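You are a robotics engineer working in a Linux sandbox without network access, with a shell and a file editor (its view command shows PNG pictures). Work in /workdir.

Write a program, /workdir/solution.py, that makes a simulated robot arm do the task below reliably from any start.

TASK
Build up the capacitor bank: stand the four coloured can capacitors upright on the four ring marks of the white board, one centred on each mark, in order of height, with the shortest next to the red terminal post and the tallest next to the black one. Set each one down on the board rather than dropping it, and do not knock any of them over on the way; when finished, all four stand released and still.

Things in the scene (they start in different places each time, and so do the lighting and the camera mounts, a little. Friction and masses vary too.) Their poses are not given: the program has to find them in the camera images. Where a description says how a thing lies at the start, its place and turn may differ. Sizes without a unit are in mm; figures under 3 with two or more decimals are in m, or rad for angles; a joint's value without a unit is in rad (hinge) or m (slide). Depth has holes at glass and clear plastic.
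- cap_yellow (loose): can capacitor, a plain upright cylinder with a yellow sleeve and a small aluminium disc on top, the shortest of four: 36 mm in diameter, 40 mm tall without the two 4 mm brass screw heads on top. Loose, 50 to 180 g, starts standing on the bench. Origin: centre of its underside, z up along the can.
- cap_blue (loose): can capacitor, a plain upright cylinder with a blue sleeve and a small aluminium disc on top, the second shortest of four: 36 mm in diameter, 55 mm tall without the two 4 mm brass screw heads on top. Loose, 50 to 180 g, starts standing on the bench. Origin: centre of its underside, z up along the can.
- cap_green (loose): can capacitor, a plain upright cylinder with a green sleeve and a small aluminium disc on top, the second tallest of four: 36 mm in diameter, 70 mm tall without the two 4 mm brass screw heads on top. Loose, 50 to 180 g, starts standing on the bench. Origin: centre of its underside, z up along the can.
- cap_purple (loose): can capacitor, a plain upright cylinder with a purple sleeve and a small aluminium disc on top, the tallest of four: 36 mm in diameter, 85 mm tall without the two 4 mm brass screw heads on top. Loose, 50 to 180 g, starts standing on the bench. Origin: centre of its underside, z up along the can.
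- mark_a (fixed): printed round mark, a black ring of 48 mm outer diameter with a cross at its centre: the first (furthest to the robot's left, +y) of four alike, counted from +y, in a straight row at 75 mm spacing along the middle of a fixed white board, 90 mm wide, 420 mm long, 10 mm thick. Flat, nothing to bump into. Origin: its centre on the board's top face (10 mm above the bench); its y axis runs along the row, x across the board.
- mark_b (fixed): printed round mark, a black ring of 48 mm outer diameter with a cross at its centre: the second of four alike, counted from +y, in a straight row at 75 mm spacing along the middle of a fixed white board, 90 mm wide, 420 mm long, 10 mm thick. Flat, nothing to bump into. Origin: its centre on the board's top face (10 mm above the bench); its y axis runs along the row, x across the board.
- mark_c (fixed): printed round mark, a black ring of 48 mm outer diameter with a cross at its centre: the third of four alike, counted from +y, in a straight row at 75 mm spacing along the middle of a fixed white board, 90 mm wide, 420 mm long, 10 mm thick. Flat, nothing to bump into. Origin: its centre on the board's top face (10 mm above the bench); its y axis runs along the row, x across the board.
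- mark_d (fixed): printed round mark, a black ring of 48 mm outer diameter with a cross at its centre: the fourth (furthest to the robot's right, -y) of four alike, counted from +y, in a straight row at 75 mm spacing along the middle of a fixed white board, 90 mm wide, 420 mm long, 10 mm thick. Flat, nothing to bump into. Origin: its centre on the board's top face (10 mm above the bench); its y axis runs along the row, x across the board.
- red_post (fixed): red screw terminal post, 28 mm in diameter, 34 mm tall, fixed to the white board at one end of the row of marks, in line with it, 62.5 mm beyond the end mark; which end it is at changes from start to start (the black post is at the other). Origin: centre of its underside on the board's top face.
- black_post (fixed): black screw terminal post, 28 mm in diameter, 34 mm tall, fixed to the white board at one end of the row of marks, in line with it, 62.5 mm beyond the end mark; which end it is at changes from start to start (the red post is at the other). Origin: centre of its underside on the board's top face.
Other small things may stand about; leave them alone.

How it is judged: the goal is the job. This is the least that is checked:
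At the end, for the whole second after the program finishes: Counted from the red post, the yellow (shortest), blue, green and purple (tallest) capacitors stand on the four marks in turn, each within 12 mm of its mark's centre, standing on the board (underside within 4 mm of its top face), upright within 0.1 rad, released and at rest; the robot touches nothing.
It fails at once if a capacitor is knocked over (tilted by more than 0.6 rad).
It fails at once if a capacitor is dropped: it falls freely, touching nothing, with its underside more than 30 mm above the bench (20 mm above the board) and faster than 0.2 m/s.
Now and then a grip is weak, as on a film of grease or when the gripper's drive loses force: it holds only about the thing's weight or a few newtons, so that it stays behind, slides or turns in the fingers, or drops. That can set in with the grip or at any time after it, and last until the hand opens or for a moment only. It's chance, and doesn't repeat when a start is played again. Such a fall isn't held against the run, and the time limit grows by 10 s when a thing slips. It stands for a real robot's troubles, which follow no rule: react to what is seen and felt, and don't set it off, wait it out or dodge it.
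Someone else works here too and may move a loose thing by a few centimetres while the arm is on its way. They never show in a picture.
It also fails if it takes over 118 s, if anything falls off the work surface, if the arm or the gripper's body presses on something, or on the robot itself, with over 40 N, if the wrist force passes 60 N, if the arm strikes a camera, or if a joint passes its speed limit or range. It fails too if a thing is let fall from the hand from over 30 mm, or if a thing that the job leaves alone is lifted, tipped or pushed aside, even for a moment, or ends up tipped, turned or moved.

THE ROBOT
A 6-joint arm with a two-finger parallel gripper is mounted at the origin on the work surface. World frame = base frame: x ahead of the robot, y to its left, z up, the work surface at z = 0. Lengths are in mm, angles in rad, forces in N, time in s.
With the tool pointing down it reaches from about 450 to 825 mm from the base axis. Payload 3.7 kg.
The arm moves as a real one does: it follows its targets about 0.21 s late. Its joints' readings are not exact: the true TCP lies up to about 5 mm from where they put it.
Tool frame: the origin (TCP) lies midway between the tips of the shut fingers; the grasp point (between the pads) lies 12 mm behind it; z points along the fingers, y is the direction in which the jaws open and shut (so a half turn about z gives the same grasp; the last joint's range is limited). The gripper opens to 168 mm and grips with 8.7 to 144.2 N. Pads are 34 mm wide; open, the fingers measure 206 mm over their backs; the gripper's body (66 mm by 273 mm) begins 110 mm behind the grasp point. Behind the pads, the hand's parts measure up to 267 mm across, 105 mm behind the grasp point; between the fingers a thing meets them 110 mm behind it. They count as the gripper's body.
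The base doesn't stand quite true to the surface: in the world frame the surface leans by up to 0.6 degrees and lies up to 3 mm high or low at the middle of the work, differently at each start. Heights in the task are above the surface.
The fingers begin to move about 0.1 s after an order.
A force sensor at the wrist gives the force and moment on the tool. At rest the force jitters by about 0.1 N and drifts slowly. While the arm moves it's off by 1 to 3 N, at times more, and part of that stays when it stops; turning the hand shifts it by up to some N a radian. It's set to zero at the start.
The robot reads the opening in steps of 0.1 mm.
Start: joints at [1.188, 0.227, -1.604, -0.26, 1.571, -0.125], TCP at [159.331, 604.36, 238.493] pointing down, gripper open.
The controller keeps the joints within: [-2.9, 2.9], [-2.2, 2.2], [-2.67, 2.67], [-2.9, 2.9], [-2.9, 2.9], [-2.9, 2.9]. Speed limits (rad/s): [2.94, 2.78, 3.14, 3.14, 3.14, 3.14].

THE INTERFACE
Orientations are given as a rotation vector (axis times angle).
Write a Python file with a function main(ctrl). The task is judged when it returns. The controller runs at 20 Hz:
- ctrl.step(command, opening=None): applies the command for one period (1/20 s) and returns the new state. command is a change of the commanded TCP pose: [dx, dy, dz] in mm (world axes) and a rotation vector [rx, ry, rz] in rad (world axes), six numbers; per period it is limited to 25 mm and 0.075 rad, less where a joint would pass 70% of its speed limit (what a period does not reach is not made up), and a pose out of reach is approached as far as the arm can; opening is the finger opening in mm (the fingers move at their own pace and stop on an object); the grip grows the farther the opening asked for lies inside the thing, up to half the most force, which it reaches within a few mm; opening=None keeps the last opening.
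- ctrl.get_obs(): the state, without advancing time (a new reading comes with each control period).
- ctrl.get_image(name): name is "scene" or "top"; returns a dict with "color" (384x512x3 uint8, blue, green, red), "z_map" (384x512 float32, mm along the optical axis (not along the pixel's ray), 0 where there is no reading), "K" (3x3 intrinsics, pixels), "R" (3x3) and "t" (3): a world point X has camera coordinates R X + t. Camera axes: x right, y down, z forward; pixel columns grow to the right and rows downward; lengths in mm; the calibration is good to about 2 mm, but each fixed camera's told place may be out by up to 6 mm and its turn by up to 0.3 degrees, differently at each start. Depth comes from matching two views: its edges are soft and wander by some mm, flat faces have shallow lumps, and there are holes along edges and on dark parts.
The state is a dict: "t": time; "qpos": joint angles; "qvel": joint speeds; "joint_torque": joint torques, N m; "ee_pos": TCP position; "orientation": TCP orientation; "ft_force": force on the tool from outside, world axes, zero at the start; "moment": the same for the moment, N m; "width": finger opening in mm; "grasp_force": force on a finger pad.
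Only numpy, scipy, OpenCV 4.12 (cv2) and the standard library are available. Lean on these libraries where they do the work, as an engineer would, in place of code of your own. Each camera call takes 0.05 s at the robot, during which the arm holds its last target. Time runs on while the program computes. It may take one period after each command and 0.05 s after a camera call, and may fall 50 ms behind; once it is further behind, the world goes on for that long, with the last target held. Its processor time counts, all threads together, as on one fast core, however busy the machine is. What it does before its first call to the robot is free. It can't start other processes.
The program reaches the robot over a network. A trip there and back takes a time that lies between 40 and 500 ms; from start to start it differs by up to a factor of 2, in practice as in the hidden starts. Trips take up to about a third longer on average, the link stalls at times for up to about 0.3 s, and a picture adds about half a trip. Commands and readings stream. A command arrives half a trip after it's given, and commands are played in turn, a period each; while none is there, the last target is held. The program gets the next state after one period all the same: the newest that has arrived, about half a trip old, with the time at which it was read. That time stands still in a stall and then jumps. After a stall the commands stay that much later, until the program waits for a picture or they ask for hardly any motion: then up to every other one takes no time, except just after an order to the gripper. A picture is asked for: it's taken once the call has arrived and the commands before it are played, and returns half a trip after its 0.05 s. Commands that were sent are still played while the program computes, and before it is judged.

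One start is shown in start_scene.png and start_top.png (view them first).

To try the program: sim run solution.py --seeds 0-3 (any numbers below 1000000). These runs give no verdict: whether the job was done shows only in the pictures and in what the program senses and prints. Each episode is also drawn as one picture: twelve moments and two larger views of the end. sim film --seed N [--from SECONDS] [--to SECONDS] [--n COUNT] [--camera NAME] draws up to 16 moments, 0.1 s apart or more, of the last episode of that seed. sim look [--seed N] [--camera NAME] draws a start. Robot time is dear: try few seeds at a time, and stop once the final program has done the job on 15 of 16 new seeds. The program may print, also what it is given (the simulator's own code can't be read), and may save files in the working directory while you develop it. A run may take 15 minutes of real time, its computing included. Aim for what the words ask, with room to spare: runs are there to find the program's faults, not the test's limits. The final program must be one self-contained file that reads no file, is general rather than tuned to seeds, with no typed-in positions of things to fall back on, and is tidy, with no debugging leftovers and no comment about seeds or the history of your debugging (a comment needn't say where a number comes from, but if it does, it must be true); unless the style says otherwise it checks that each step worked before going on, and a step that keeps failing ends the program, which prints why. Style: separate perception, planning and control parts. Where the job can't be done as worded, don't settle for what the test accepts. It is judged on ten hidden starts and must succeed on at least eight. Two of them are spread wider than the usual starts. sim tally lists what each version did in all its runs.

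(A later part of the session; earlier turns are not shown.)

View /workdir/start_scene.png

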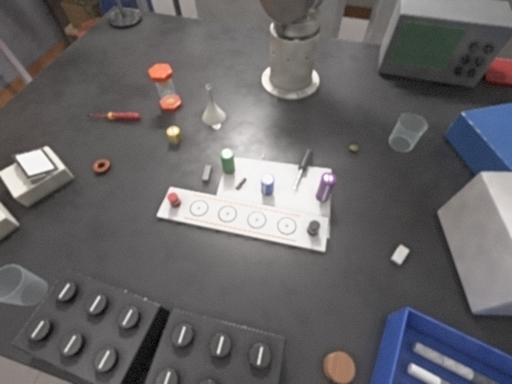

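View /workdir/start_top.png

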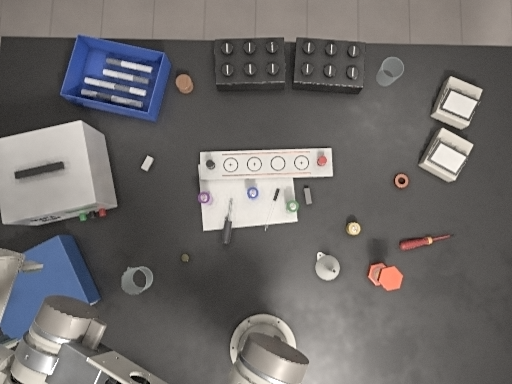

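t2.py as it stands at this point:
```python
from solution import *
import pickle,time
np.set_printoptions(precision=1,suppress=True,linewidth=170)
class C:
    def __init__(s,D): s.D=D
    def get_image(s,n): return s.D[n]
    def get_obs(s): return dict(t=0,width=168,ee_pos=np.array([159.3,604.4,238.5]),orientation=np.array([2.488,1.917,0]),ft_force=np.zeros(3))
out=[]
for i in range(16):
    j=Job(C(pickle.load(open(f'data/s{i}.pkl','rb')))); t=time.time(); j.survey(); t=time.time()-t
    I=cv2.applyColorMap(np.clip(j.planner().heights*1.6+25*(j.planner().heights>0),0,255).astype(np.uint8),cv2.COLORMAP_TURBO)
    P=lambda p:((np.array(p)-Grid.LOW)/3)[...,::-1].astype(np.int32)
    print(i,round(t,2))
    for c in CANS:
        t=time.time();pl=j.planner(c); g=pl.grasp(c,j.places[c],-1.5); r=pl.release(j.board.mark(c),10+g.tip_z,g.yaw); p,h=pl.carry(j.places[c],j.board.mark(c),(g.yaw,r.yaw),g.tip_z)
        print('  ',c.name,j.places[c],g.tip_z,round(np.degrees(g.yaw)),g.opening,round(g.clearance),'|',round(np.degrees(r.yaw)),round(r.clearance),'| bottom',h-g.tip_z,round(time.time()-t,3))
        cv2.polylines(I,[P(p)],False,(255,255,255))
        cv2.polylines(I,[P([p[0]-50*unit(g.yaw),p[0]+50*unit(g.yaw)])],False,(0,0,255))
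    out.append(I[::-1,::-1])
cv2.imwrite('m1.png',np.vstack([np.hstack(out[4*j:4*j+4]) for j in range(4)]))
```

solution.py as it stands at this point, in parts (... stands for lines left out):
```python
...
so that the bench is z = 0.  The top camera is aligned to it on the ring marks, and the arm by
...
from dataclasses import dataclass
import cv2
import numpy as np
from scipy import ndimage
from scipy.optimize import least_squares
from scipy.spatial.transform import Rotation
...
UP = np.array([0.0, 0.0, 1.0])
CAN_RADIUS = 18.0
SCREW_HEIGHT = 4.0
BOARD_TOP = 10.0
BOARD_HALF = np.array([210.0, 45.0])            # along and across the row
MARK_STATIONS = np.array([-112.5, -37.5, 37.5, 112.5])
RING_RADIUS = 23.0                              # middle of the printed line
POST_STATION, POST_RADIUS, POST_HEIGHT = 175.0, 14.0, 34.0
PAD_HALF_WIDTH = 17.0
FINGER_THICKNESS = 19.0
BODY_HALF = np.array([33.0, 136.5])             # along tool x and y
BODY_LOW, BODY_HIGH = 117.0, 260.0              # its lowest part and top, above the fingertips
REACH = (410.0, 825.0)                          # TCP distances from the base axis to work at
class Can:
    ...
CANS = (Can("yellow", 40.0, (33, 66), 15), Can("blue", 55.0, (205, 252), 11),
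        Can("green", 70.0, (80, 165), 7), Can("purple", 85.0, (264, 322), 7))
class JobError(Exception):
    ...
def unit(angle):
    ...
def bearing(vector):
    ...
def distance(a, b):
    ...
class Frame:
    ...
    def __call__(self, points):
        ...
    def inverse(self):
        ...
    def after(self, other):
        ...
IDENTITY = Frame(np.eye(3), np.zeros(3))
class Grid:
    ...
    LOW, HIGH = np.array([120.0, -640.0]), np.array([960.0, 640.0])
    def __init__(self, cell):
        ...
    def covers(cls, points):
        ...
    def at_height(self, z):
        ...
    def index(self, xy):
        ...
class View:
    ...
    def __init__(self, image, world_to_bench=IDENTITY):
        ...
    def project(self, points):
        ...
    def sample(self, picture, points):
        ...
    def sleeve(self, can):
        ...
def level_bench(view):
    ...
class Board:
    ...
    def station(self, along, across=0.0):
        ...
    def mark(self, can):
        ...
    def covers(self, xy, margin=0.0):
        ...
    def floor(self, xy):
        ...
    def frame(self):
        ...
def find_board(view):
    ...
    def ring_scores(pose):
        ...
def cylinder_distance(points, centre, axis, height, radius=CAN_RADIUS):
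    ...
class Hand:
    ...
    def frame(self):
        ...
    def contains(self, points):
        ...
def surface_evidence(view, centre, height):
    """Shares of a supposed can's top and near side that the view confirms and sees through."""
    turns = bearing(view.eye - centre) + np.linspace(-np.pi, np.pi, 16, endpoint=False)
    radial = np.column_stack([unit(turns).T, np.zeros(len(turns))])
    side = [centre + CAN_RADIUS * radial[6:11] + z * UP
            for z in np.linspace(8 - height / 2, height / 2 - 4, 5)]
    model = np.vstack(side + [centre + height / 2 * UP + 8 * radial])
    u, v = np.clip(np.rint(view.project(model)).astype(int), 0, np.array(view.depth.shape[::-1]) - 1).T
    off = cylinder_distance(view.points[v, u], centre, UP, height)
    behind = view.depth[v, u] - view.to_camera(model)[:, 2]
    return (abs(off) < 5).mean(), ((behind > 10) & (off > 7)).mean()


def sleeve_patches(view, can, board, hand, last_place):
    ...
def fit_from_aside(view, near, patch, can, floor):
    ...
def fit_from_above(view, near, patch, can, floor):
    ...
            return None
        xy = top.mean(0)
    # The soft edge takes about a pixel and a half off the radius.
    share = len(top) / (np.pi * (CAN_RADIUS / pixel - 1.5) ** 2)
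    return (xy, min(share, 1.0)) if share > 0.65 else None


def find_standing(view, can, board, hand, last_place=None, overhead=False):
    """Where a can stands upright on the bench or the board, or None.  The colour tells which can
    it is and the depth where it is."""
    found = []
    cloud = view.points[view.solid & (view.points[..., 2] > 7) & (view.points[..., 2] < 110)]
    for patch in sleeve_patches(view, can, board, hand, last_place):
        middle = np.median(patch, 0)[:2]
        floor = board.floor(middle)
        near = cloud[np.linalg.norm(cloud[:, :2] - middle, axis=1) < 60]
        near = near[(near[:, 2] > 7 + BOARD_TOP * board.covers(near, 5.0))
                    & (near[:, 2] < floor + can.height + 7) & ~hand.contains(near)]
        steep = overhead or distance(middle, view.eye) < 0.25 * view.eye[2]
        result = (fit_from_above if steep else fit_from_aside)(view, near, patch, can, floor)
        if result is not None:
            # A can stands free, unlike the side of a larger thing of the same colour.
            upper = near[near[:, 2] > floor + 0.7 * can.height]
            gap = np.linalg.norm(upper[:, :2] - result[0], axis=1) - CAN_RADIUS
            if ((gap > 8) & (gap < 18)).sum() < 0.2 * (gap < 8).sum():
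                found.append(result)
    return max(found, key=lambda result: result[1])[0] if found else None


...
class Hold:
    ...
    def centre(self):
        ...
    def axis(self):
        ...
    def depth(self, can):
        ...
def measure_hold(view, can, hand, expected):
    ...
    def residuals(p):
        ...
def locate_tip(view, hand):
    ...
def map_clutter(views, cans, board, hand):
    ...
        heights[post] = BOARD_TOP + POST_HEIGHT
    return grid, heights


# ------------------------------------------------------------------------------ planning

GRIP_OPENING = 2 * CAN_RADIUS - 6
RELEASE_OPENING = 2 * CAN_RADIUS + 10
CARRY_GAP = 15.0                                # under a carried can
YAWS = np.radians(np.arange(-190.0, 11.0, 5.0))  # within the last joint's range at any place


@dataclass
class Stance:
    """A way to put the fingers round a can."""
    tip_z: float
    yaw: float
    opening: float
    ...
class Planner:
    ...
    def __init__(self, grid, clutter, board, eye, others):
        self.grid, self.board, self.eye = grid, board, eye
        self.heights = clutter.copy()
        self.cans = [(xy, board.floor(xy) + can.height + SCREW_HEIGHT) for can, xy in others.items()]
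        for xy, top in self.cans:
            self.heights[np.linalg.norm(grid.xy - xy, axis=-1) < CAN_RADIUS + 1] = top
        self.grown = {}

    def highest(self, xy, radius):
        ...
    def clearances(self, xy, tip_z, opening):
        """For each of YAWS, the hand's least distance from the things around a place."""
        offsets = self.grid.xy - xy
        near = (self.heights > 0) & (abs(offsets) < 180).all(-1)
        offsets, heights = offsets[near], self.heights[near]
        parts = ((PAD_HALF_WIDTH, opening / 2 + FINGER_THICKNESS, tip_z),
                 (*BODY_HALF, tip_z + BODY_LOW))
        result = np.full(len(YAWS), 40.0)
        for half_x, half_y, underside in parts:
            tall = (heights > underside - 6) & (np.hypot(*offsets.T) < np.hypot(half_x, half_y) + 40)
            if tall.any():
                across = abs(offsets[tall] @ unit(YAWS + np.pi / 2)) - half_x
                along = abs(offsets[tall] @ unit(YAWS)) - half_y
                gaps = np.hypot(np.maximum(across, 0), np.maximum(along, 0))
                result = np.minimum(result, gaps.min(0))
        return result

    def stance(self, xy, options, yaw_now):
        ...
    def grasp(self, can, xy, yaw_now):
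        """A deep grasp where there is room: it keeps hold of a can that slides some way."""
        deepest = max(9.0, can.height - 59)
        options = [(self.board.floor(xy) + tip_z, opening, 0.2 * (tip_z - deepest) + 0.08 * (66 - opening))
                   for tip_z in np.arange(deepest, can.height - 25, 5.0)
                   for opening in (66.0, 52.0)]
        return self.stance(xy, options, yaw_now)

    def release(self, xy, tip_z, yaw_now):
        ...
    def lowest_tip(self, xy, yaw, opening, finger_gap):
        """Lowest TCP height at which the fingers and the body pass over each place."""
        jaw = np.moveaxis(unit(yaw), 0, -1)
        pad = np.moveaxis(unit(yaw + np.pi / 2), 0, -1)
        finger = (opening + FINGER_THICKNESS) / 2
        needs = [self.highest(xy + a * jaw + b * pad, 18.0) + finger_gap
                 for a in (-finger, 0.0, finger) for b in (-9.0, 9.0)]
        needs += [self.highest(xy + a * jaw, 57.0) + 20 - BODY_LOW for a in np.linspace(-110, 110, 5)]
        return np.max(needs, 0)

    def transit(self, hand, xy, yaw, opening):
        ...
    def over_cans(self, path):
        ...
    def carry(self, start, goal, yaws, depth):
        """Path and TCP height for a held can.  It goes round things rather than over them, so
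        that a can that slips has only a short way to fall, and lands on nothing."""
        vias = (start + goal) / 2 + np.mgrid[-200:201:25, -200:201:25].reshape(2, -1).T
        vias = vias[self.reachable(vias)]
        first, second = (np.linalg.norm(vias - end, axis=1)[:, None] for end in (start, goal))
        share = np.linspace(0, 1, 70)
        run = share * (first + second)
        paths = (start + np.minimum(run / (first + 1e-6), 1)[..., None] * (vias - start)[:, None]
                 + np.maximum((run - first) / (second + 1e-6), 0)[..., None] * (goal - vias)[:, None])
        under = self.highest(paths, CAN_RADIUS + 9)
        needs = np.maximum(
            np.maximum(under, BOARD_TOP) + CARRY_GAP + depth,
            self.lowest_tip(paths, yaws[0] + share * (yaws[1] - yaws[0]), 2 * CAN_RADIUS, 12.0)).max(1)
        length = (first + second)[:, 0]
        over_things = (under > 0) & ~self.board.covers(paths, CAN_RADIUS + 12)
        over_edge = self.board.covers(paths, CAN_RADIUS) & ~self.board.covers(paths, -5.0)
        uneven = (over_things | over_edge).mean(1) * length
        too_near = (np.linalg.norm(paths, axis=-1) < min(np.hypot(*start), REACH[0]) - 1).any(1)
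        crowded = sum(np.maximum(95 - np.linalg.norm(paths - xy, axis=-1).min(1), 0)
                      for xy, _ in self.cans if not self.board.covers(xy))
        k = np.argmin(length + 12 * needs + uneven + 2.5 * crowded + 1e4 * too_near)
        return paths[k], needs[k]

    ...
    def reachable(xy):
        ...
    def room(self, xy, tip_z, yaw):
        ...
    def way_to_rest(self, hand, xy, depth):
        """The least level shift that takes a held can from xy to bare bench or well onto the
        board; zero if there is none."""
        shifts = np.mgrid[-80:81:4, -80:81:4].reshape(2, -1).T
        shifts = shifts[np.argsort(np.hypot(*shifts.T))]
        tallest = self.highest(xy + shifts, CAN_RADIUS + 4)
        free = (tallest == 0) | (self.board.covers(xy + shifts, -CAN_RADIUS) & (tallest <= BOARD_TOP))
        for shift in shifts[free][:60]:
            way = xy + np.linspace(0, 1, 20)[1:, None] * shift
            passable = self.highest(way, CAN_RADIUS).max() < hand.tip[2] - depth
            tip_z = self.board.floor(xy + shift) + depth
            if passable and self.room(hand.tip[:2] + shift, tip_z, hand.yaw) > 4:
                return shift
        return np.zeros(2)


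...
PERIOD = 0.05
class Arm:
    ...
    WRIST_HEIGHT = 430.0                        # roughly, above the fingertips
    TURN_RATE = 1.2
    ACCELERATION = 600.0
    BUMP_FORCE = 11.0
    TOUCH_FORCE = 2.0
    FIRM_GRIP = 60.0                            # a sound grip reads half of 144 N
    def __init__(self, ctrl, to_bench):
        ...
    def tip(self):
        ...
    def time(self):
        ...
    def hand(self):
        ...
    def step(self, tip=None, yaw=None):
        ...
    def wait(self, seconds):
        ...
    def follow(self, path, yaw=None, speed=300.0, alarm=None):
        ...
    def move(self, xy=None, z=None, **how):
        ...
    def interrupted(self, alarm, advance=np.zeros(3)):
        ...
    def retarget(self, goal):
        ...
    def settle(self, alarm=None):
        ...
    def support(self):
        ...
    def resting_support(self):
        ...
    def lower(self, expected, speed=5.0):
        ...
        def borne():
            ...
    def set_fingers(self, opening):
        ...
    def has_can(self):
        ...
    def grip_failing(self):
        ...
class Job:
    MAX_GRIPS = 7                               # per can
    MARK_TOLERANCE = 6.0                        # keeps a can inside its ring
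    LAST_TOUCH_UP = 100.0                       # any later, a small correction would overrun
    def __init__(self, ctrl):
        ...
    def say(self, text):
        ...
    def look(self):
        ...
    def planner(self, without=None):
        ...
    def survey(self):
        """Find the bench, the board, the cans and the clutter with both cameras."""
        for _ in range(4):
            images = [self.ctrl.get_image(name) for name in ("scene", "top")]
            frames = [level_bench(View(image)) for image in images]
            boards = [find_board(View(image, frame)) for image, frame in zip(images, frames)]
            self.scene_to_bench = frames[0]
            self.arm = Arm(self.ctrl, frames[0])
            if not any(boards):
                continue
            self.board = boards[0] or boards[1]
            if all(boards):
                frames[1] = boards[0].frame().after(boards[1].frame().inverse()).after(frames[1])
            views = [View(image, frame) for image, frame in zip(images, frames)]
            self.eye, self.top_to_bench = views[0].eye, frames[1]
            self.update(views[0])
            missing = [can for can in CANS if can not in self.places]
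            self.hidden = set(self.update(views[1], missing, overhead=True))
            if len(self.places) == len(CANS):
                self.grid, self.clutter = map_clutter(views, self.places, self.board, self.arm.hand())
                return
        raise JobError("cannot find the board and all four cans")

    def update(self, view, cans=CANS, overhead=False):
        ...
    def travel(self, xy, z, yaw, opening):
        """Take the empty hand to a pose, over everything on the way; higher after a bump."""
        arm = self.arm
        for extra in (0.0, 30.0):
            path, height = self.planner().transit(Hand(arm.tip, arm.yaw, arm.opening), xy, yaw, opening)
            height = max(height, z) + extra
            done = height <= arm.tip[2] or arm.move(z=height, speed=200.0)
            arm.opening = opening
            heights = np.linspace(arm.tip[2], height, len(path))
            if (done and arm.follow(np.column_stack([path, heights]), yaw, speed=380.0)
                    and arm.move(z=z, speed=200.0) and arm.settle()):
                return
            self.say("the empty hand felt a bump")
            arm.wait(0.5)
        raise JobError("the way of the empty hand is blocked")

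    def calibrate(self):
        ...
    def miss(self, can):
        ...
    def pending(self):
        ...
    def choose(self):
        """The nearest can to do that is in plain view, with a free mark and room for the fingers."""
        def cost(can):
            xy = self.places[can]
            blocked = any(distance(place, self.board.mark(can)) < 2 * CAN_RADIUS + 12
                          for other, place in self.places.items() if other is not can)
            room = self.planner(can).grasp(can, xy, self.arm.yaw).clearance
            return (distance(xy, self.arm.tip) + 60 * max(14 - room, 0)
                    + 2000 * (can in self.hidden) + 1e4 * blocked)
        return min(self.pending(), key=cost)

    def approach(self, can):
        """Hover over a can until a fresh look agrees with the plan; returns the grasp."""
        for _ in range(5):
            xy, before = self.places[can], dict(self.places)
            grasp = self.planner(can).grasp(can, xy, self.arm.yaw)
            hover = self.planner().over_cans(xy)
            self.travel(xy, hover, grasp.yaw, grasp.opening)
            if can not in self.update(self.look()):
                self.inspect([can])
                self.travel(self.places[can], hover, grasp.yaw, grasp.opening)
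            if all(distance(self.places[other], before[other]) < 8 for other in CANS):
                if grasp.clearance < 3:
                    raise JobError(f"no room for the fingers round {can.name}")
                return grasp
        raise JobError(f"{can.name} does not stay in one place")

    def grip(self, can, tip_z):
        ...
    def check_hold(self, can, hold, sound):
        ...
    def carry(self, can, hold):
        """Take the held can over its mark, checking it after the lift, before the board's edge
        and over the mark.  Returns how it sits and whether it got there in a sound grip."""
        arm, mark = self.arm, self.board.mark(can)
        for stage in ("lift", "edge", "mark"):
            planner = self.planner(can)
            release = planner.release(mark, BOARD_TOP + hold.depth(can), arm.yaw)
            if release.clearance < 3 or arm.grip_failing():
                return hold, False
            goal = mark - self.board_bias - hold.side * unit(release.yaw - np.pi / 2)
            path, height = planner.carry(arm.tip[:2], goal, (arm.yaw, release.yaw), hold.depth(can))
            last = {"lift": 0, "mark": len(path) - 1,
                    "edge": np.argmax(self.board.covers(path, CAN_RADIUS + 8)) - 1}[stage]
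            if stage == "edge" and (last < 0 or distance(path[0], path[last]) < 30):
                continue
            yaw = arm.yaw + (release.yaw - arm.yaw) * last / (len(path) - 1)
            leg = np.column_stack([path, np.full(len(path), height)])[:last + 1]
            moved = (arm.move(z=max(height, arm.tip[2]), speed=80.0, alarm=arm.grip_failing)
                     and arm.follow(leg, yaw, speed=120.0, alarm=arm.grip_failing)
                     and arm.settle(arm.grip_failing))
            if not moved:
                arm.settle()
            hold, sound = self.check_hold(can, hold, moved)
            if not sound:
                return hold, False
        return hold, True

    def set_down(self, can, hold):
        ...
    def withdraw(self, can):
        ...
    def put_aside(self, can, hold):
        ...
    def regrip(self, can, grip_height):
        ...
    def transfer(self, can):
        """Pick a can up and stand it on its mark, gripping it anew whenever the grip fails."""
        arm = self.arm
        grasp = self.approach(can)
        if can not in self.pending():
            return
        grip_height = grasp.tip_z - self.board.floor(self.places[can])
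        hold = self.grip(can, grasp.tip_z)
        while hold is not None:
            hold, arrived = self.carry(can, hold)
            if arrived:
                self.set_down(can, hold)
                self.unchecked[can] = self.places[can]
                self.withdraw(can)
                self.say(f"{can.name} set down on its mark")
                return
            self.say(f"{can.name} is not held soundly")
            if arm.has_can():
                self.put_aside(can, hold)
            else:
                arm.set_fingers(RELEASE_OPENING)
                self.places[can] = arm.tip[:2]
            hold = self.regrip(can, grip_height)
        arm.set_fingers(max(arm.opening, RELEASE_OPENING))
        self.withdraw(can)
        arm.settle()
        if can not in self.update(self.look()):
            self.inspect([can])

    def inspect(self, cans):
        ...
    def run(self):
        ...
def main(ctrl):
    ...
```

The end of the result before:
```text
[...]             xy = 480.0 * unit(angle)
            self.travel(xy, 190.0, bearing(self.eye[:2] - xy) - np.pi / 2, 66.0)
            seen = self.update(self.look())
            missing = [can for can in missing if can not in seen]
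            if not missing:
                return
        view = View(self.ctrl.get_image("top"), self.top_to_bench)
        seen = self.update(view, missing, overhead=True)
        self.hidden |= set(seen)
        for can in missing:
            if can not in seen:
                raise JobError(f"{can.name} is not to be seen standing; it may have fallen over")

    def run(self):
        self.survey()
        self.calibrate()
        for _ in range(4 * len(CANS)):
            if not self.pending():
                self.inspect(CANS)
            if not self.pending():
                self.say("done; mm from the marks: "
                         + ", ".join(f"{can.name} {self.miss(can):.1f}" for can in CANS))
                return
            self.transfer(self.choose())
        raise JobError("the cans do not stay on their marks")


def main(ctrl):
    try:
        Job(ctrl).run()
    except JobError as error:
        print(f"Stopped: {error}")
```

```bash
cd /workdir; python3 - <<'E'
s=open('solution.py').read()
def rep(a,b):
    global s
    assert s.count(a)==1,(s.count(a),a); s=s.replace(a,b)
rep("    u, v = np.clip(np.rint(view.project(model)).astype(int), 0, np.array(view.depth.shape[::-1]) - 1).T\n",
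    "    last_pixel = np.array(view.depth.shape[::-1]) - 1\n    u, v = np.clip(np.rint(view.project(model)).astype(int), 0, last_pixel).T\n")
rep("        self.cans = [(xy, board.floor(xy) + can.height + SCREW_HEIGHT) for can, xy in others.items()]\n",
    "        self.cans = [(xy, board.floor(xy) + can.height + SCREW_HEIGHT)\n                     for can, xy in others.items()]\n")
rep("            tall = (heights > underside - 6) & (np.hypot(*offsets.T) < np.hypot(half_x, half_y) + 40)\n",
    "            tall = heights > underside - 6\n            tall &= np.hypot(*offsets.T) < np.hypot(half_x, half_y) + 40\n")
rep("(self.board.floor(xy) + tip_z, opening, 0.2 * (tip_z - deepest) + 0.08 * (66 - opening))\n",
    "(self.board.floor(xy) + tip_z, opening,\n                    0.2 * (tip_z - deepest) + 0.08 * (WIDE_OPENING - opening))\n")
rep("for opening in (66.0, 52.0)]","for opening in (WIDE_OPENING, NARROW_OPENING)]")
rep("RELEASE_OPENING = 2 * CAN_RADIUS + 10\n","RELEASE_OPENING = 2 * CAN_RADIUS + 10\nNARROW_OPENING = 2 * CAN_RADIUS + 16\nWIDE_OPENING = 2 * CAN_RADIUS + 30\nLEAST_CLEARANCE = 3.0\n")
s=s.replace(", 66.0)",", WIDE_OPENING)")
rep("grasp.clearance < 3:","grasp.clearance < LEAST_CLEARANCE:")
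rep("+ 20 - BODY_LOW for a in np.linspace(-110, 110, 5)]","+ 20 - BODY_LOW\n                  for a in np.linspace(-110, 110, 5)]")
rep('''        paths = (start + np.minimum(run / (first + 1e-6), 1)[..., None] * (vias - start)[:, None]
                 + np.maximum((run - first) / (second + 1e-6), 0)[..., None] * (goal - vias)[:, None])
''','''        to_via = np.minimum(run / (first + 1e-6), 1)[..., None]
        from_via = np.maximum((run - first) / (second + 1e-6), 0)[..., None]
        paths = start + to_via * (vias - start)[:, None] + from_via * (goal - vias)[:, None]
''')
rep('''        needs = np.maximum(
            np.maximum(under, BOARD_TOP) + CARRY_GAP + depth,
            self.lowest_tip(paths, yaws[0] + share * (yaws[1] - yaws[0]), 2 * CAN_RADIUS, 12.0)).max(1)
''','''        for_can = np.maximum(under, BOARD_TOP) + CARRY_GAP + depth
        for_hand = self.lowest_tip(paths, np.linspace(*yaws, len(share)), 2 * CAN_RADIUS, 12.0)
        needs = np.maximum(for_can, for_hand).max(1)
''')
rep("        free = (tallest == 0) | (self.board.covers(xy + shifts, -CAN_RADIUS) & (tallest <= BOARD_TOP))\n",
    "        free = tallest <= BOARD_TOP * self.board.covers(xy + shifts, -CAN_RADIUS)\n")
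rep("                self.grid, self.clutter = map_clutter(views, self.places, self.board, self.arm.hand())\n",
    "                self.grid, self.clutter = map_clutter(views, self.places, self.board,\n                                                      self.arm.hand())\n")
rep("            path, height = self.planner().transit(Hand(arm.tip, arm.yaw, arm.opening), xy, yaw, opening)\n",
    "            hand = Hand(arm.tip, arm.yaw, arm.opening)\n            path, height = self.planner().transit(hand, xy, yaw, opening)\n")
rep("The nearest can to do that is in plain view, with a free mark and room for the fingers.","The next can: near, in plain view, with a free mark and room for the fingers.")
rep('''            if release.clearance < 3 or arm.grip_failing():
                return hold, False
''','''            if arm.grip_failing():
                return hold, False
            if release.clearance < LEAST_CLEARANCE:
                self.say(f"no room for the fingers at the mark of {can.name}")
                return hold, False
''')
rep('f"{can.name} is not held soundly"','f"carry of {can.name} broken off; pad force {arm.state[\'grasp_force\']:.0f} N"')
rep('''def find_standing(view, can, board, hand, last_place=None, overhead=False):
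    """Where a can stands upright on the bench or the board, or None.  The colour tells which can
    it is and the depth where it is."""''','''def find_standing(view, can, board, hand, last_place=None, overhead=False):
    """Where a can stands upright on the bench or the board, or None.  The colour tells which can
    it is and the depth where it is; from overhead its side shows too little to be of use."""''')
rep("            path, height = planner.carry(arm.tip[:2], goal, (arm.yaw, release.yaw), hold.depth(can))\n","            path, height = planner.carry(arm.tip[:2], goal, (arm.yaw, release.yaw), hold.depth(can))\n")
open('solution.py','w').write(s)
E
awk 'length>100{print FNR": "length}' solution.py; grep -n "66\.0\|hue" solution.py; python3 t2.py | head -10; sim run solution.py --seeds 100-103; sim run solution.py --seeds 104-107
```

```text
39:    hue: tuple                                  # range in degrees
131:        self.hue, self.chroma = hsv[..., 0], hsv[..., 1] * hsv[..., 2]
143:        return (self.valid & (self.chroma > can.chroma) & (self.hue > can.hue[0])
144:                & (self.hue < can.hue[1]))
0 0.27
   yellow [457.4  66.7] 9.0 -90 52.0 14 | -50 18 | bottom 25.0 0.032
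   blue [571.6 371. ] 9.0 -130 66.0 19 | -45 40 | bottom 25.0 0.05
   green [526.5 -64.1] 11.0 -40 66.0 17 | -40 40 | bottom 25.0 0.055
   purple [ 331.5 -290.2] 26.0 -55 66.0 40 | -35 25 | bottom 25.0 0.053
1 0.23
   yellow [488.  -24.3] 9.0 -120 52.0 15 | -140 18 | bottom 25.0 0.033
   blue [ 425.8 -204. ] 9.0 -60 66.0 27 | -90 40 | bottom 26.0 0.044
   green [454.8 160.6] 11.0 -130 66.0 18 | -85 40 | bottom 25.0 0.056
   purple [ 569.4 -171.9] 26.0 -50 66.0 40 | -40 16 | bottom 25.0 0.055
seed 100: ran (67.03 s, 0.63 s of it while the program computed)
  peaks (forces smoothed over 0.04 s; joint_speed as a share of its limit): {'wrist_N': 12.83, 'joint_speed': 0.5}
  printed:
      5.1 s  camera and arm differ by [0.1 1.7 2. ] mm
     18.4 s  purple set down on its mark
     32.0 s  blue set down on its mark
     45.7 s  yellow set down on its mark
     62.8 s  green set down on its mark
     65.7 s  done; mm from the marks: yellow 3.1, blue 1.2, green 4.2, purple 1.2
seed 101: ran (62.75 s, 0.62 s of it while the program computed)
  peaks (forces smoothed over 0.04 s; joint_speed as a share of its limit): {'wrist_N': 12.67, 'joint_speed': 0.43}
  printed:
      5.7 s  camera and arm differ by [ 0.6  2.8 -3.6] mm
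     18.3 s  blue set down on its mark
     32.5 s  green set down on its mark
     44.6 s  purple set down on its mark
     58.8 s  yellow set down on its mark
     61.4 s  done; mm from the marks: yellow 2.9, blue 2.1, green 3.3, purple 1.3
seed 102: ran (66.23 s, 0.62 s of it while the program computed)
  peaks (forces smoothed over 0.04 s; joint_speed as a share of its limit): {'wrist_N': 8.36, 'joint_speed': 0.36}; upsets: ['cap_yellow was moved 26 mm at 7.2 s']
  printed:
      5.7 s  camera and arm differ by [-4.6  1.  -2.8] mm
      7.9 s  yellow has moved by 30 mm
     19.7 s  purple set down on its mark
     32.6 s  blue set down on its mark
     45.7 s  yellow set down on its mark
     62.0 s  green set down on its mark
     64.9 s  done; mm from the marks: yellow 2.0, blue 1.4, green 1.2, purple 0.9
seed 103: ran (73.57 s, 0.59 s of it while the program computed)
  peaks (forces smoothed over 0.04 s; joint_speed as a share of its limit): {'wrist_N': 14.18, 'joint_speed': 0.52}; upsets: ['cap_yellow was moved 18 mm at 52.0 s']
  printed:
      7.2 s  camera and arm differ by [-4.3 -4.2 -6.3] mm
     20.5 s  green set down on its mark
     34.8 s  blue set down on its mark
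     50.2 s  purple set down on its mark
     54.5 s  yellow has moved by 17 mm
     69.0 s  yellow set down on its mark
     72.2 s  done; mm from the marks: yellow 1.5, blue 0.7, green 1.7, purple 4.0
seed 100 drawn, picture: /workdir/pics/film_37_100.png
seed 101 drawn, picture: /workdir/pics/film_37_101.png
seed 102 drawn, picture: /workdir/pics/film_37_102.png
seed 103 drawn, picture: /workdir/pics/film_37_103.png
4 run
seed 104: ran (78.13 s, 0.56 s of it while the program computed)
  peaks (forces smoothed over 0.04 s; joint_speed as a share of its limit): {'wrist_N': 13.63, 'joint_speed': 0.49}
  printed:
      5.2 s  camera and arm differ by [-0.8  3.4 -4.4] mm
     18.3 s  green set down on its mark
     28.2 s  carry of purple broken off; pad force 72 N
     40.1 s  purple set down on its mark
     59.0 s  blue set down on its mark
     73.6 s  yellow set down on its mark
     76.8 s  done; mm from the marks: yellow 2.9, blue 1.7, green 2.2, purple 0.8
seed 105: ran (64.13 s, 0.63 s of it while the program computed)
  peaks (forces smoothed over 0.04 s; joint_speed as a share of its limit): {'wrist_N': 14.76, 'joint_speed': 0.44}; upsets: ['cap_yellow was moved 29 mm at 4.4 s']
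  printed:
      5.4 s  camera and arm differ by [-4.  -0.9  5. ] mm
      5.4 s  yellow has moved by 31 mm
     16.4 s  yellow set down on its mark
     30.0 s  green set down on its mark
     44.2 s  purple set down on its mark
     60.1 s  blue set down on its mark
     62.6 s  done; mm from the marks: yellow 2.0, blue 3.3, green 1.9, purple 0.8
seed 106: ran (68.59 s, 0.58 s of it while the program computed)
  peaks (forces smoothed over 0.04 s; joint_speed as a share of its limit): {'wrist_N': 16.29, 'joint_speed': 0.52}
  printed:
      5.2 s  camera and arm differ by [-3.2 -1.   0.1] mm
     16.9 s  blue set down on its mark
     29.9 s  purple set down on its mark
     44.1 s  yellow set down on its mark
     49.9 s  carry of green broken off; pad force 3 N
     64.4 s  green set down on its mark
     67.2 s  done; mm from the marks: yellow 1.6, blue 1.3, green 0.1, purple 1.2
seed 107: ran (65.65 s, 0.61 s of it while the program computed)
  peaks (forces smoothed over 0.04 s; joint_speed as a share of its limit): {'wrist_N': 16.68, 'joint_speed': 0.44}
  printed:
      5.2 s  camera and arm differ by [ 1.6 -0.5 -6.8] mm
     17.7 s  yellow set down on its mark
     30.9 s  green set down on its mark
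     46.0 s  blue set down on its mark
     61.5 s  purple set down on its mark
     64.3 s  done; mm from the marks: yellow 3.1, blue 1.2, green 3.4, purple 1.8
seed 104 drawn, picture: /workdir/pics/film_41_104.png
seed 105 drawn, picture: /workdir/pics/film_41_105.png
seed 106 drawn, picture: /workdir/pics/film_41_106.png
seed 107 drawn, picture: /workdir/pics/film_41_107.png
4 run
```

```bash
cd /workdir; sim run solution.py --seeds 108-115 | grep -v -e "set down on" -e drawn -e printed -e differ; sim film --seed 104 --from 25.5 --to 31.5 --n 12; python3 - <<'E'
import cv2,glob,numpy as np
o=[]
for s in range(100,116):
    I=cv2.imread(sorted(glob.glob(f'pics/film_*_{s}.png'))[-1])[675:,600:]
    c=cv2.resize(I[130:390,110:490],None,fx=1.35,fy=1.35,interpolation=cv2.INTER_CUBIC); cv2.putText(c,str(s),(5,22),0,.7,(0,255,255),2); o.append(c)
cv2.imwrite('m1.png',np.vstack([np.hstack(o[i:i+4]) for i in range(0,16,4)]))
E
```

View /workdir/m1.png

```text
seed 108: ran (69.38 s, 0.62 s of it while the program computed)
  peaks (forces smoothed over 0.04 s; joint_speed as a share of its limit): {'wrist_N': 10.29, 'joint_speed': 0.5}; upsets: ['cap_yellow was moved 27 mm at 48.5 s']
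     50.6 s  yellow has moved by 27 mm
     68.0 s  done; mm from the marks: yellow 4.0, blue 1.4, green 1.4, purple 1.7
seed 109: ran (77.63 s, 0.68 s of it while the program computed)
  peaks (forces smoothed over 0.04 s; joint_speed as a share of its limit): {'wrist_N': 15.08, 'joint_speed': 0.45}
     40.3 s  carry of purple broken off; pad force 9 N
     43.3 s  carry of purple broken off; pad force 54 N
     76.3 s  done; mm from the marks: yellow 2.7, blue 1.8, green 1.1, purple 1.5
seed 110: ran (64.98 s, 0.68 s of it while the program computed)
  peaks (forces smoothed over 0.04 s; joint_speed as a share of its limit): {'wrist_N': 17.93, 'joint_speed': 0.44}
     63.6 s  done; mm from the marks: yellow 4.0, blue 2.4, green 1.7, purple 2.2
seed 111: ran (72.89 s, 0.68 s of it while the program computed)
  peaks (forces smoothed over 0.04 s; joint_speed as a share of its limit): {'wrist_N': 11.1, 'joint_speed': 0.46}
     24.2 s  carry of purple broken off; pad force 6 N
     71.5 s  done; mm from the marks: yellow 2.0, blue 5.5, green 1.1, purple 1.2
seed 112: ran (66.3 s, 0.63 s of it while the program computed)
  peaks (forces smoothed over 0.04 s; joint_speed as a share of its limit): {'wrist_N': 20.57, 'joint_speed': 0.54}
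     51.5 s  carry of purple broken off; pad force 20 N
     65.0 s  done; mm from the marks: yellow 3.9, blue 1.5, green 3.2, purple 0.6
seed 113: ran (69.26 s, 0.68 s of it while the program computed)
  peaks (forces smoothed over 0.04 s; joint_speed as a share of its limit): {'wrist_N': 14.81, 'joint_speed': 0.29}
     67.9 s  done; mm from the marks: yellow 1.8, blue 5.5, green 2.2, purple 0.8
seed 114: ran (68.08 s, 0.68 s of it while the program computed)
  peaks (forces smoothed over 0.04 s; joint_speed as a share of its limit): {'wrist_N': 11.85, 'joint_speed': 0.46}
     66.7 s  done; mm from the marks: yellow 1.7, blue 2.5, green 0.6, purple 2.2
seed 115: ran (63.1 s, 0.62 s of it while the program computed)
  peaks (forces smoothed over 0.04 s; joint_speed as a share of its limit): {'wrist_N': 10.29, 'joint_speed': 0.46}
     10.2 s  carry of green broken off; pad force 5 N
     54.5 s  carry of yellow broken off; pad force 72 N
     61.8 s  done; mm from the marks: yellow 5.0, blue 2.4, green 1.0, purple 0.9
8 run
picture: /workdir/pics/part_2_104.png
```

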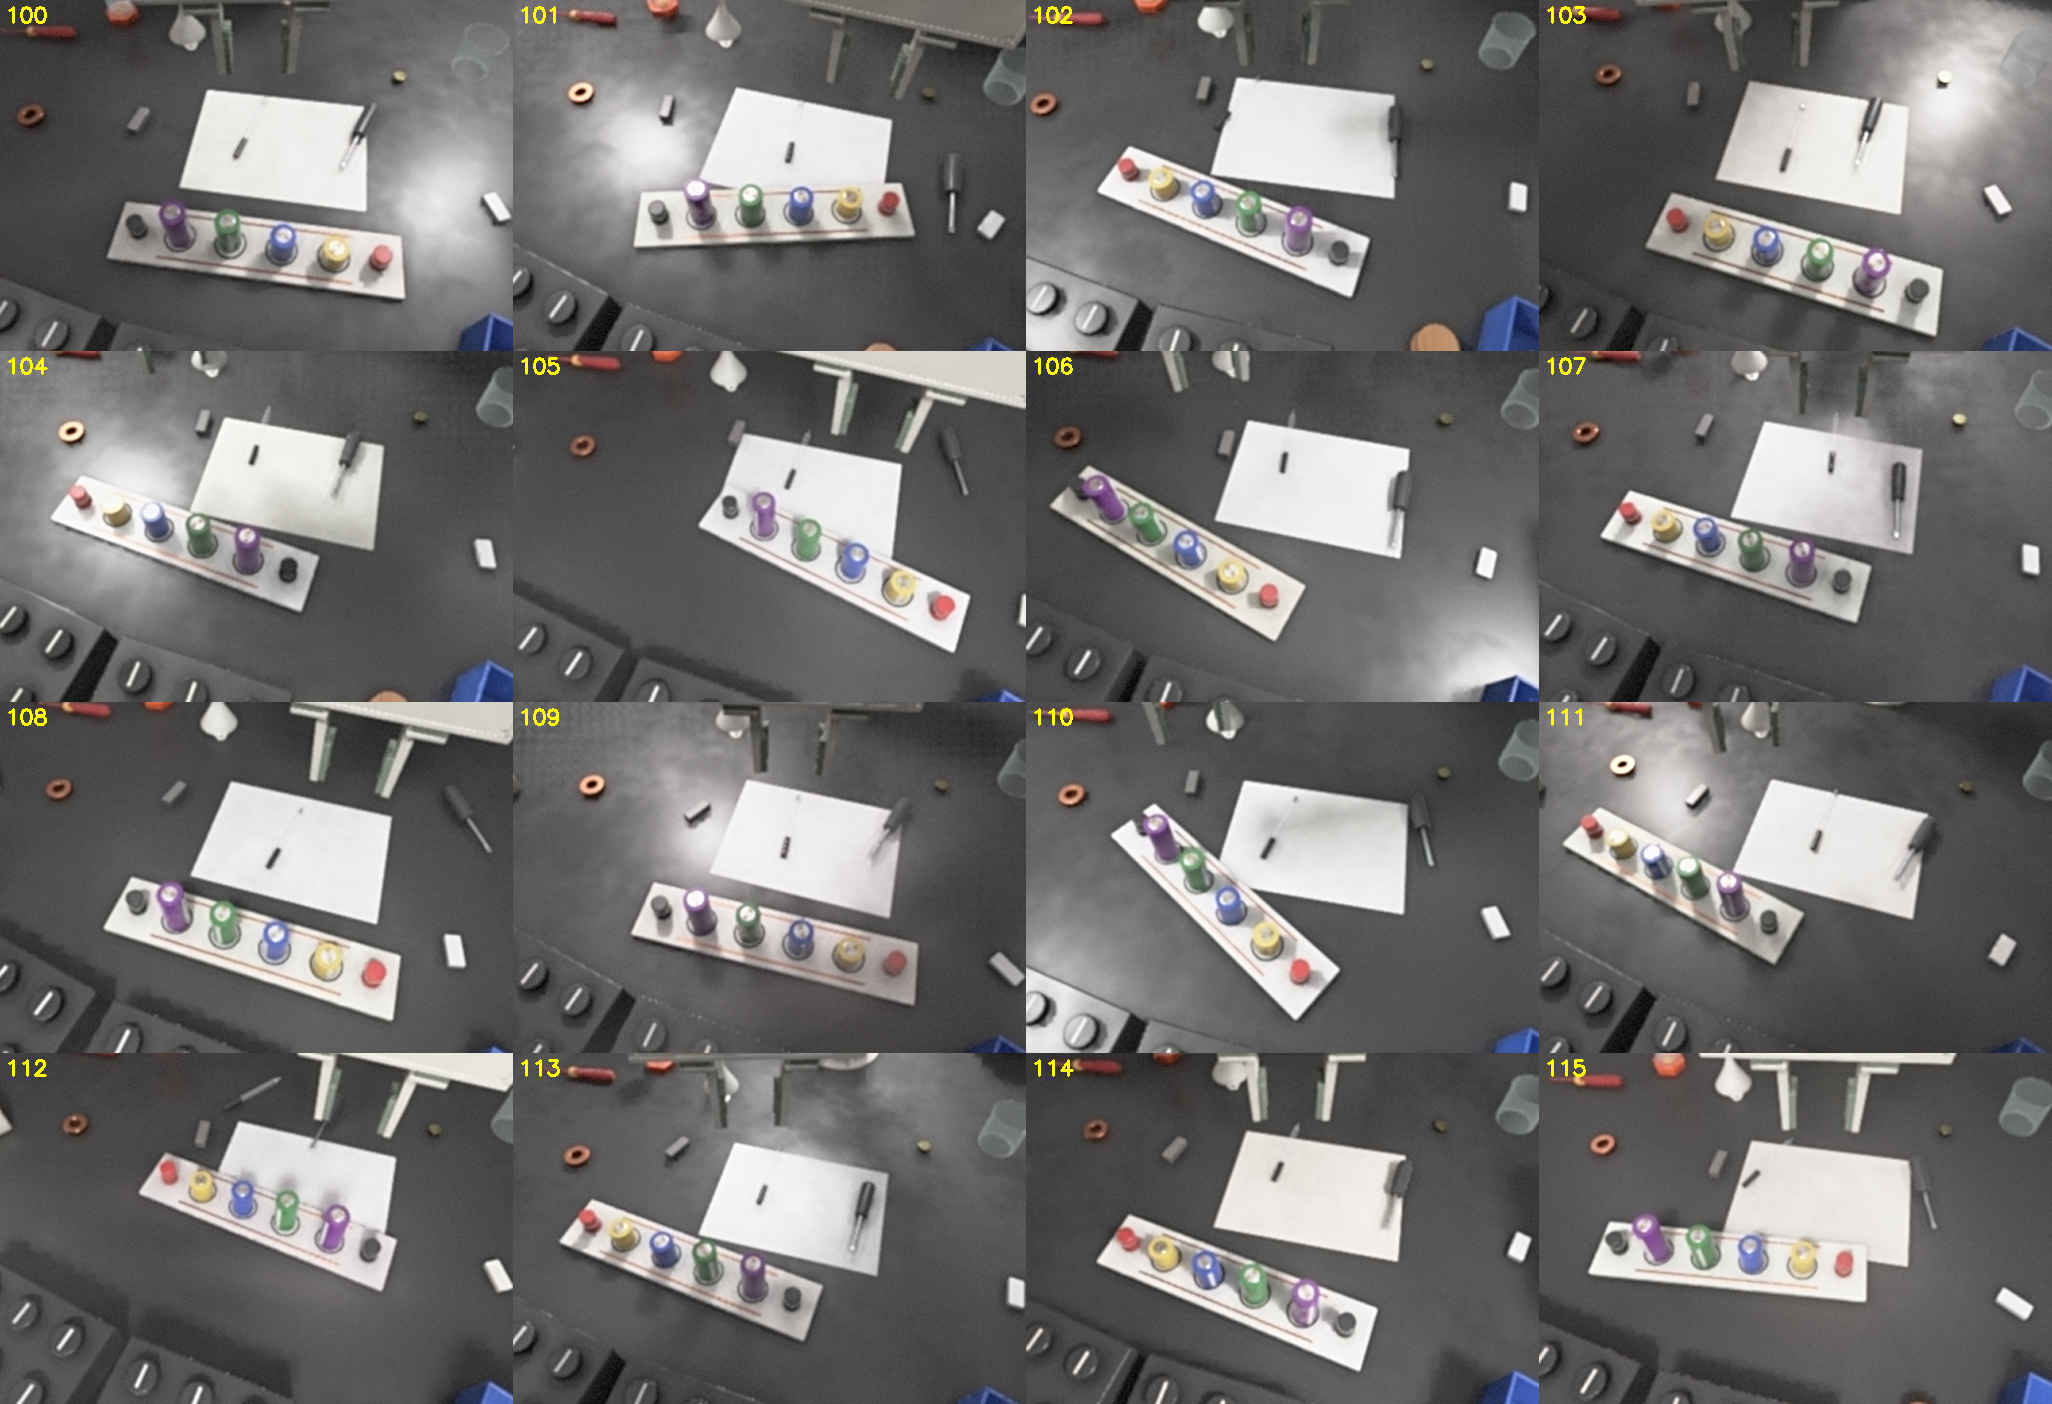

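```bash
cd /workdir; for s in $(seq 100 115); do sim look --seed $s --camera scene >/dev/null; done; python3 - <<'E'
import cv2,glob,numpy as np
o=[]
for s in range(100,116):
    B=cv2.imread(sorted(glob.glob(f'pics/film_*_{s}.png'))[-1])[675:,600:]
    A=cv2.resize(cv2.imread(f'pics/look_{s}.png'),B.shape[1::-1])
    a,b=[cv2.cvtColor(x,cv2.COLOR_BGR2GRAY) for x in(A,B)]
    c=cv2.resize(np.dstack([b,b,a])[70:350,80:520],None,fx=1.15,fy=1.15,interpolation=cv2.INTER_CUBIC); cv2.putText(c,str(s),(5,22),0,.7,(0,255,255),2); o.append(c)
cv2.imwrite('m2.png',np.vstack([np.hstack(o[i:i+4]) for i in range(0,16,4)]))
E
sim tally | tail -30; grep -n -i "seed\|debug\|pickle\|open(" solution.py; wc -l solution.py
```

View /workdir/m2.png

View /workdir/pics/part_2_104.png

```text
version 1, probe.py: 1 runs, on seeds 1; peak wrist force 2 N, highest fall 0 mm, largest shift of a thing to be left alone 0 mm
version 2, cap.py: 16 runs, on seeds 0-15; peak wrist force 0 N, highest fall 0 mm, largest shift of a thing to be left alone 0 mm
version 3, dev.py: 1 runs, on seeds 1; peak wrist force 25 N, highest fall 0 mm, largest shift of a thing to be left alone 0 mm
version 4, dev.py: 5 runs, on seeds 0,7-8,12-13; peak wrist force 15 N, highest fall 0 mm, largest shift of a thing to be left alone 0 mm
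version 5, dev.py: 4 runs, on seeds 2-5; peak wrist force 18 N, highest fall 0 mm, largest shift of a thing to be left alone 0 mm
version 6, dev.py: 2 runs, on seeds 9-10; peak wrist force 18 N, highest fall 19 mm, largest shift of a thing to be left alone 19 mm
version 7, dev.py: 1 runs, on seeds 9; peak wrist force 14 N, highest fall 14 mm, largest shift of a thing to be left alone 0 mm
version 8, dev.py: 1 runs, on seeds 12; peak wrist force 23 N, highest fall 0 mm, largest shift of a thing to be left alone 0 mm
version 9, dev.py: 2 runs, on seeds 14-15; peak wrist force 61 N, highest fall 0 mm, largest shift of a thing to be left alone 0 mm
version 10, solution.py as it stands: 16 runs, on seeds 100-115; peak wrist force 21 N, highest fall 0 mm, largest shift of a thing to be left alone 0 mm
1069 solution.py
[ WARN:0@0.043] global loadsave.cpp:275 findDecoder imread_('pics/look_100.png'): can't open/read file: check file path/integrity
Traceback (most recent call last):
  File "<stdin>", line 5, in <module>
cv2.error: OpenCV(4.12.0) /io/opencv/modules/imgproc/src/resize.cpp:4208: error: (-215:Assertion failed) !ssize.empty() in function 'resize'
```

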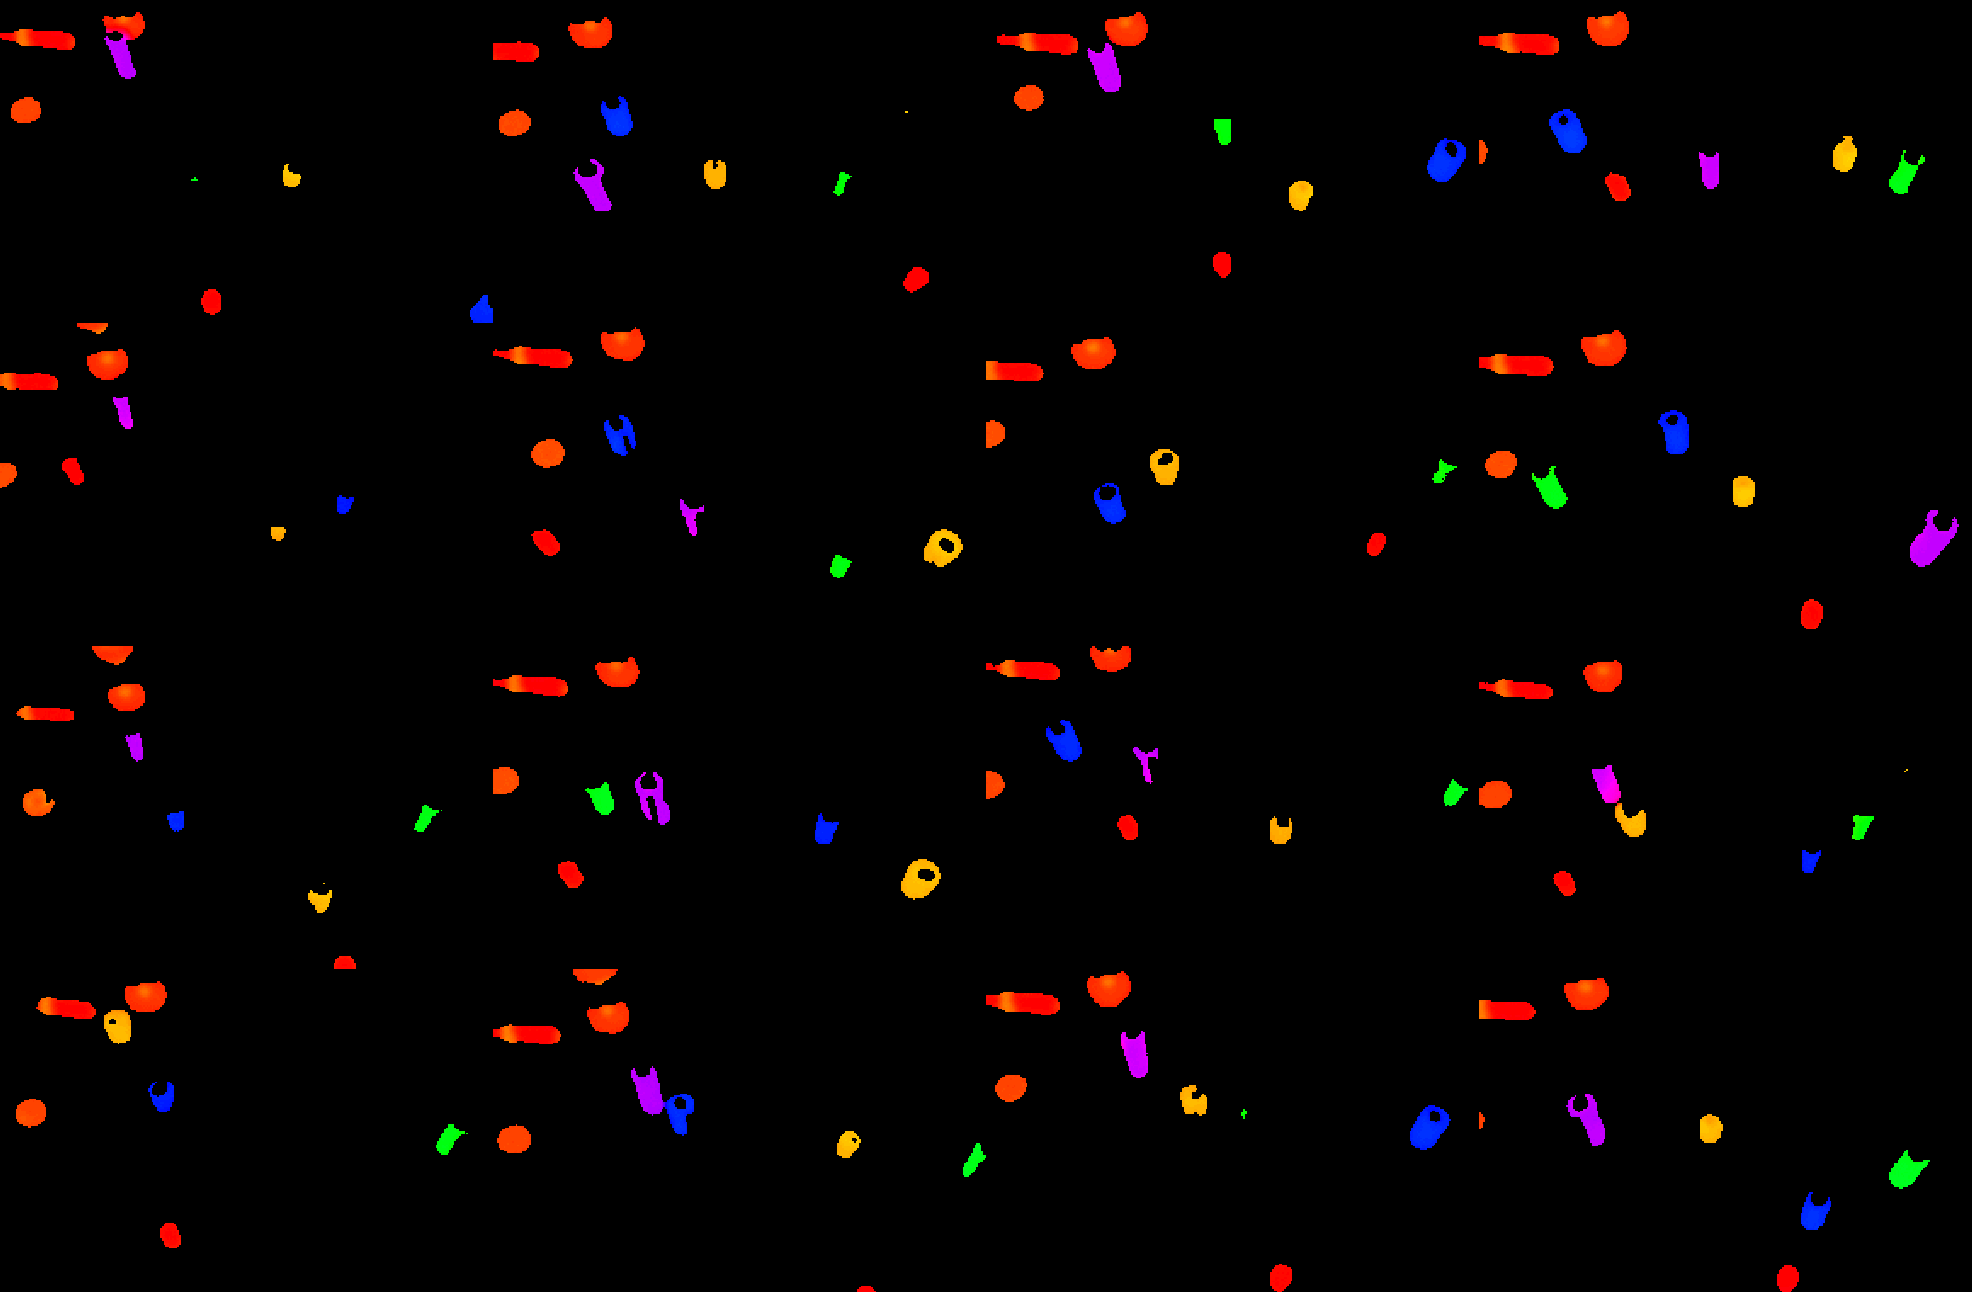

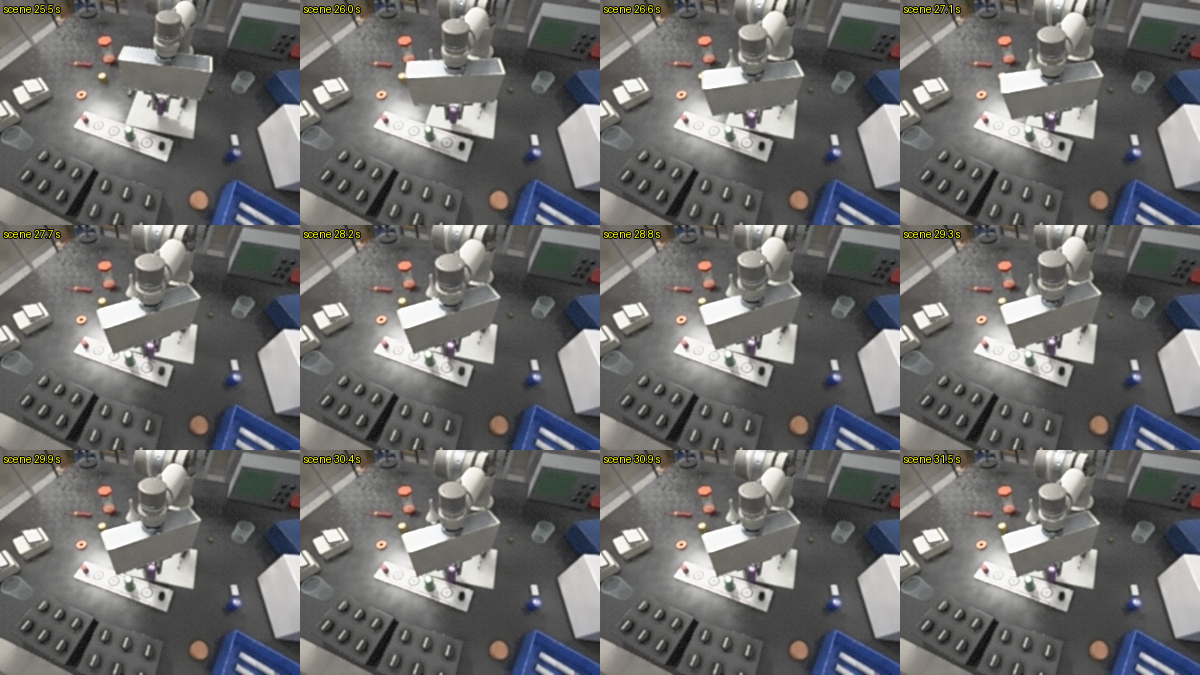

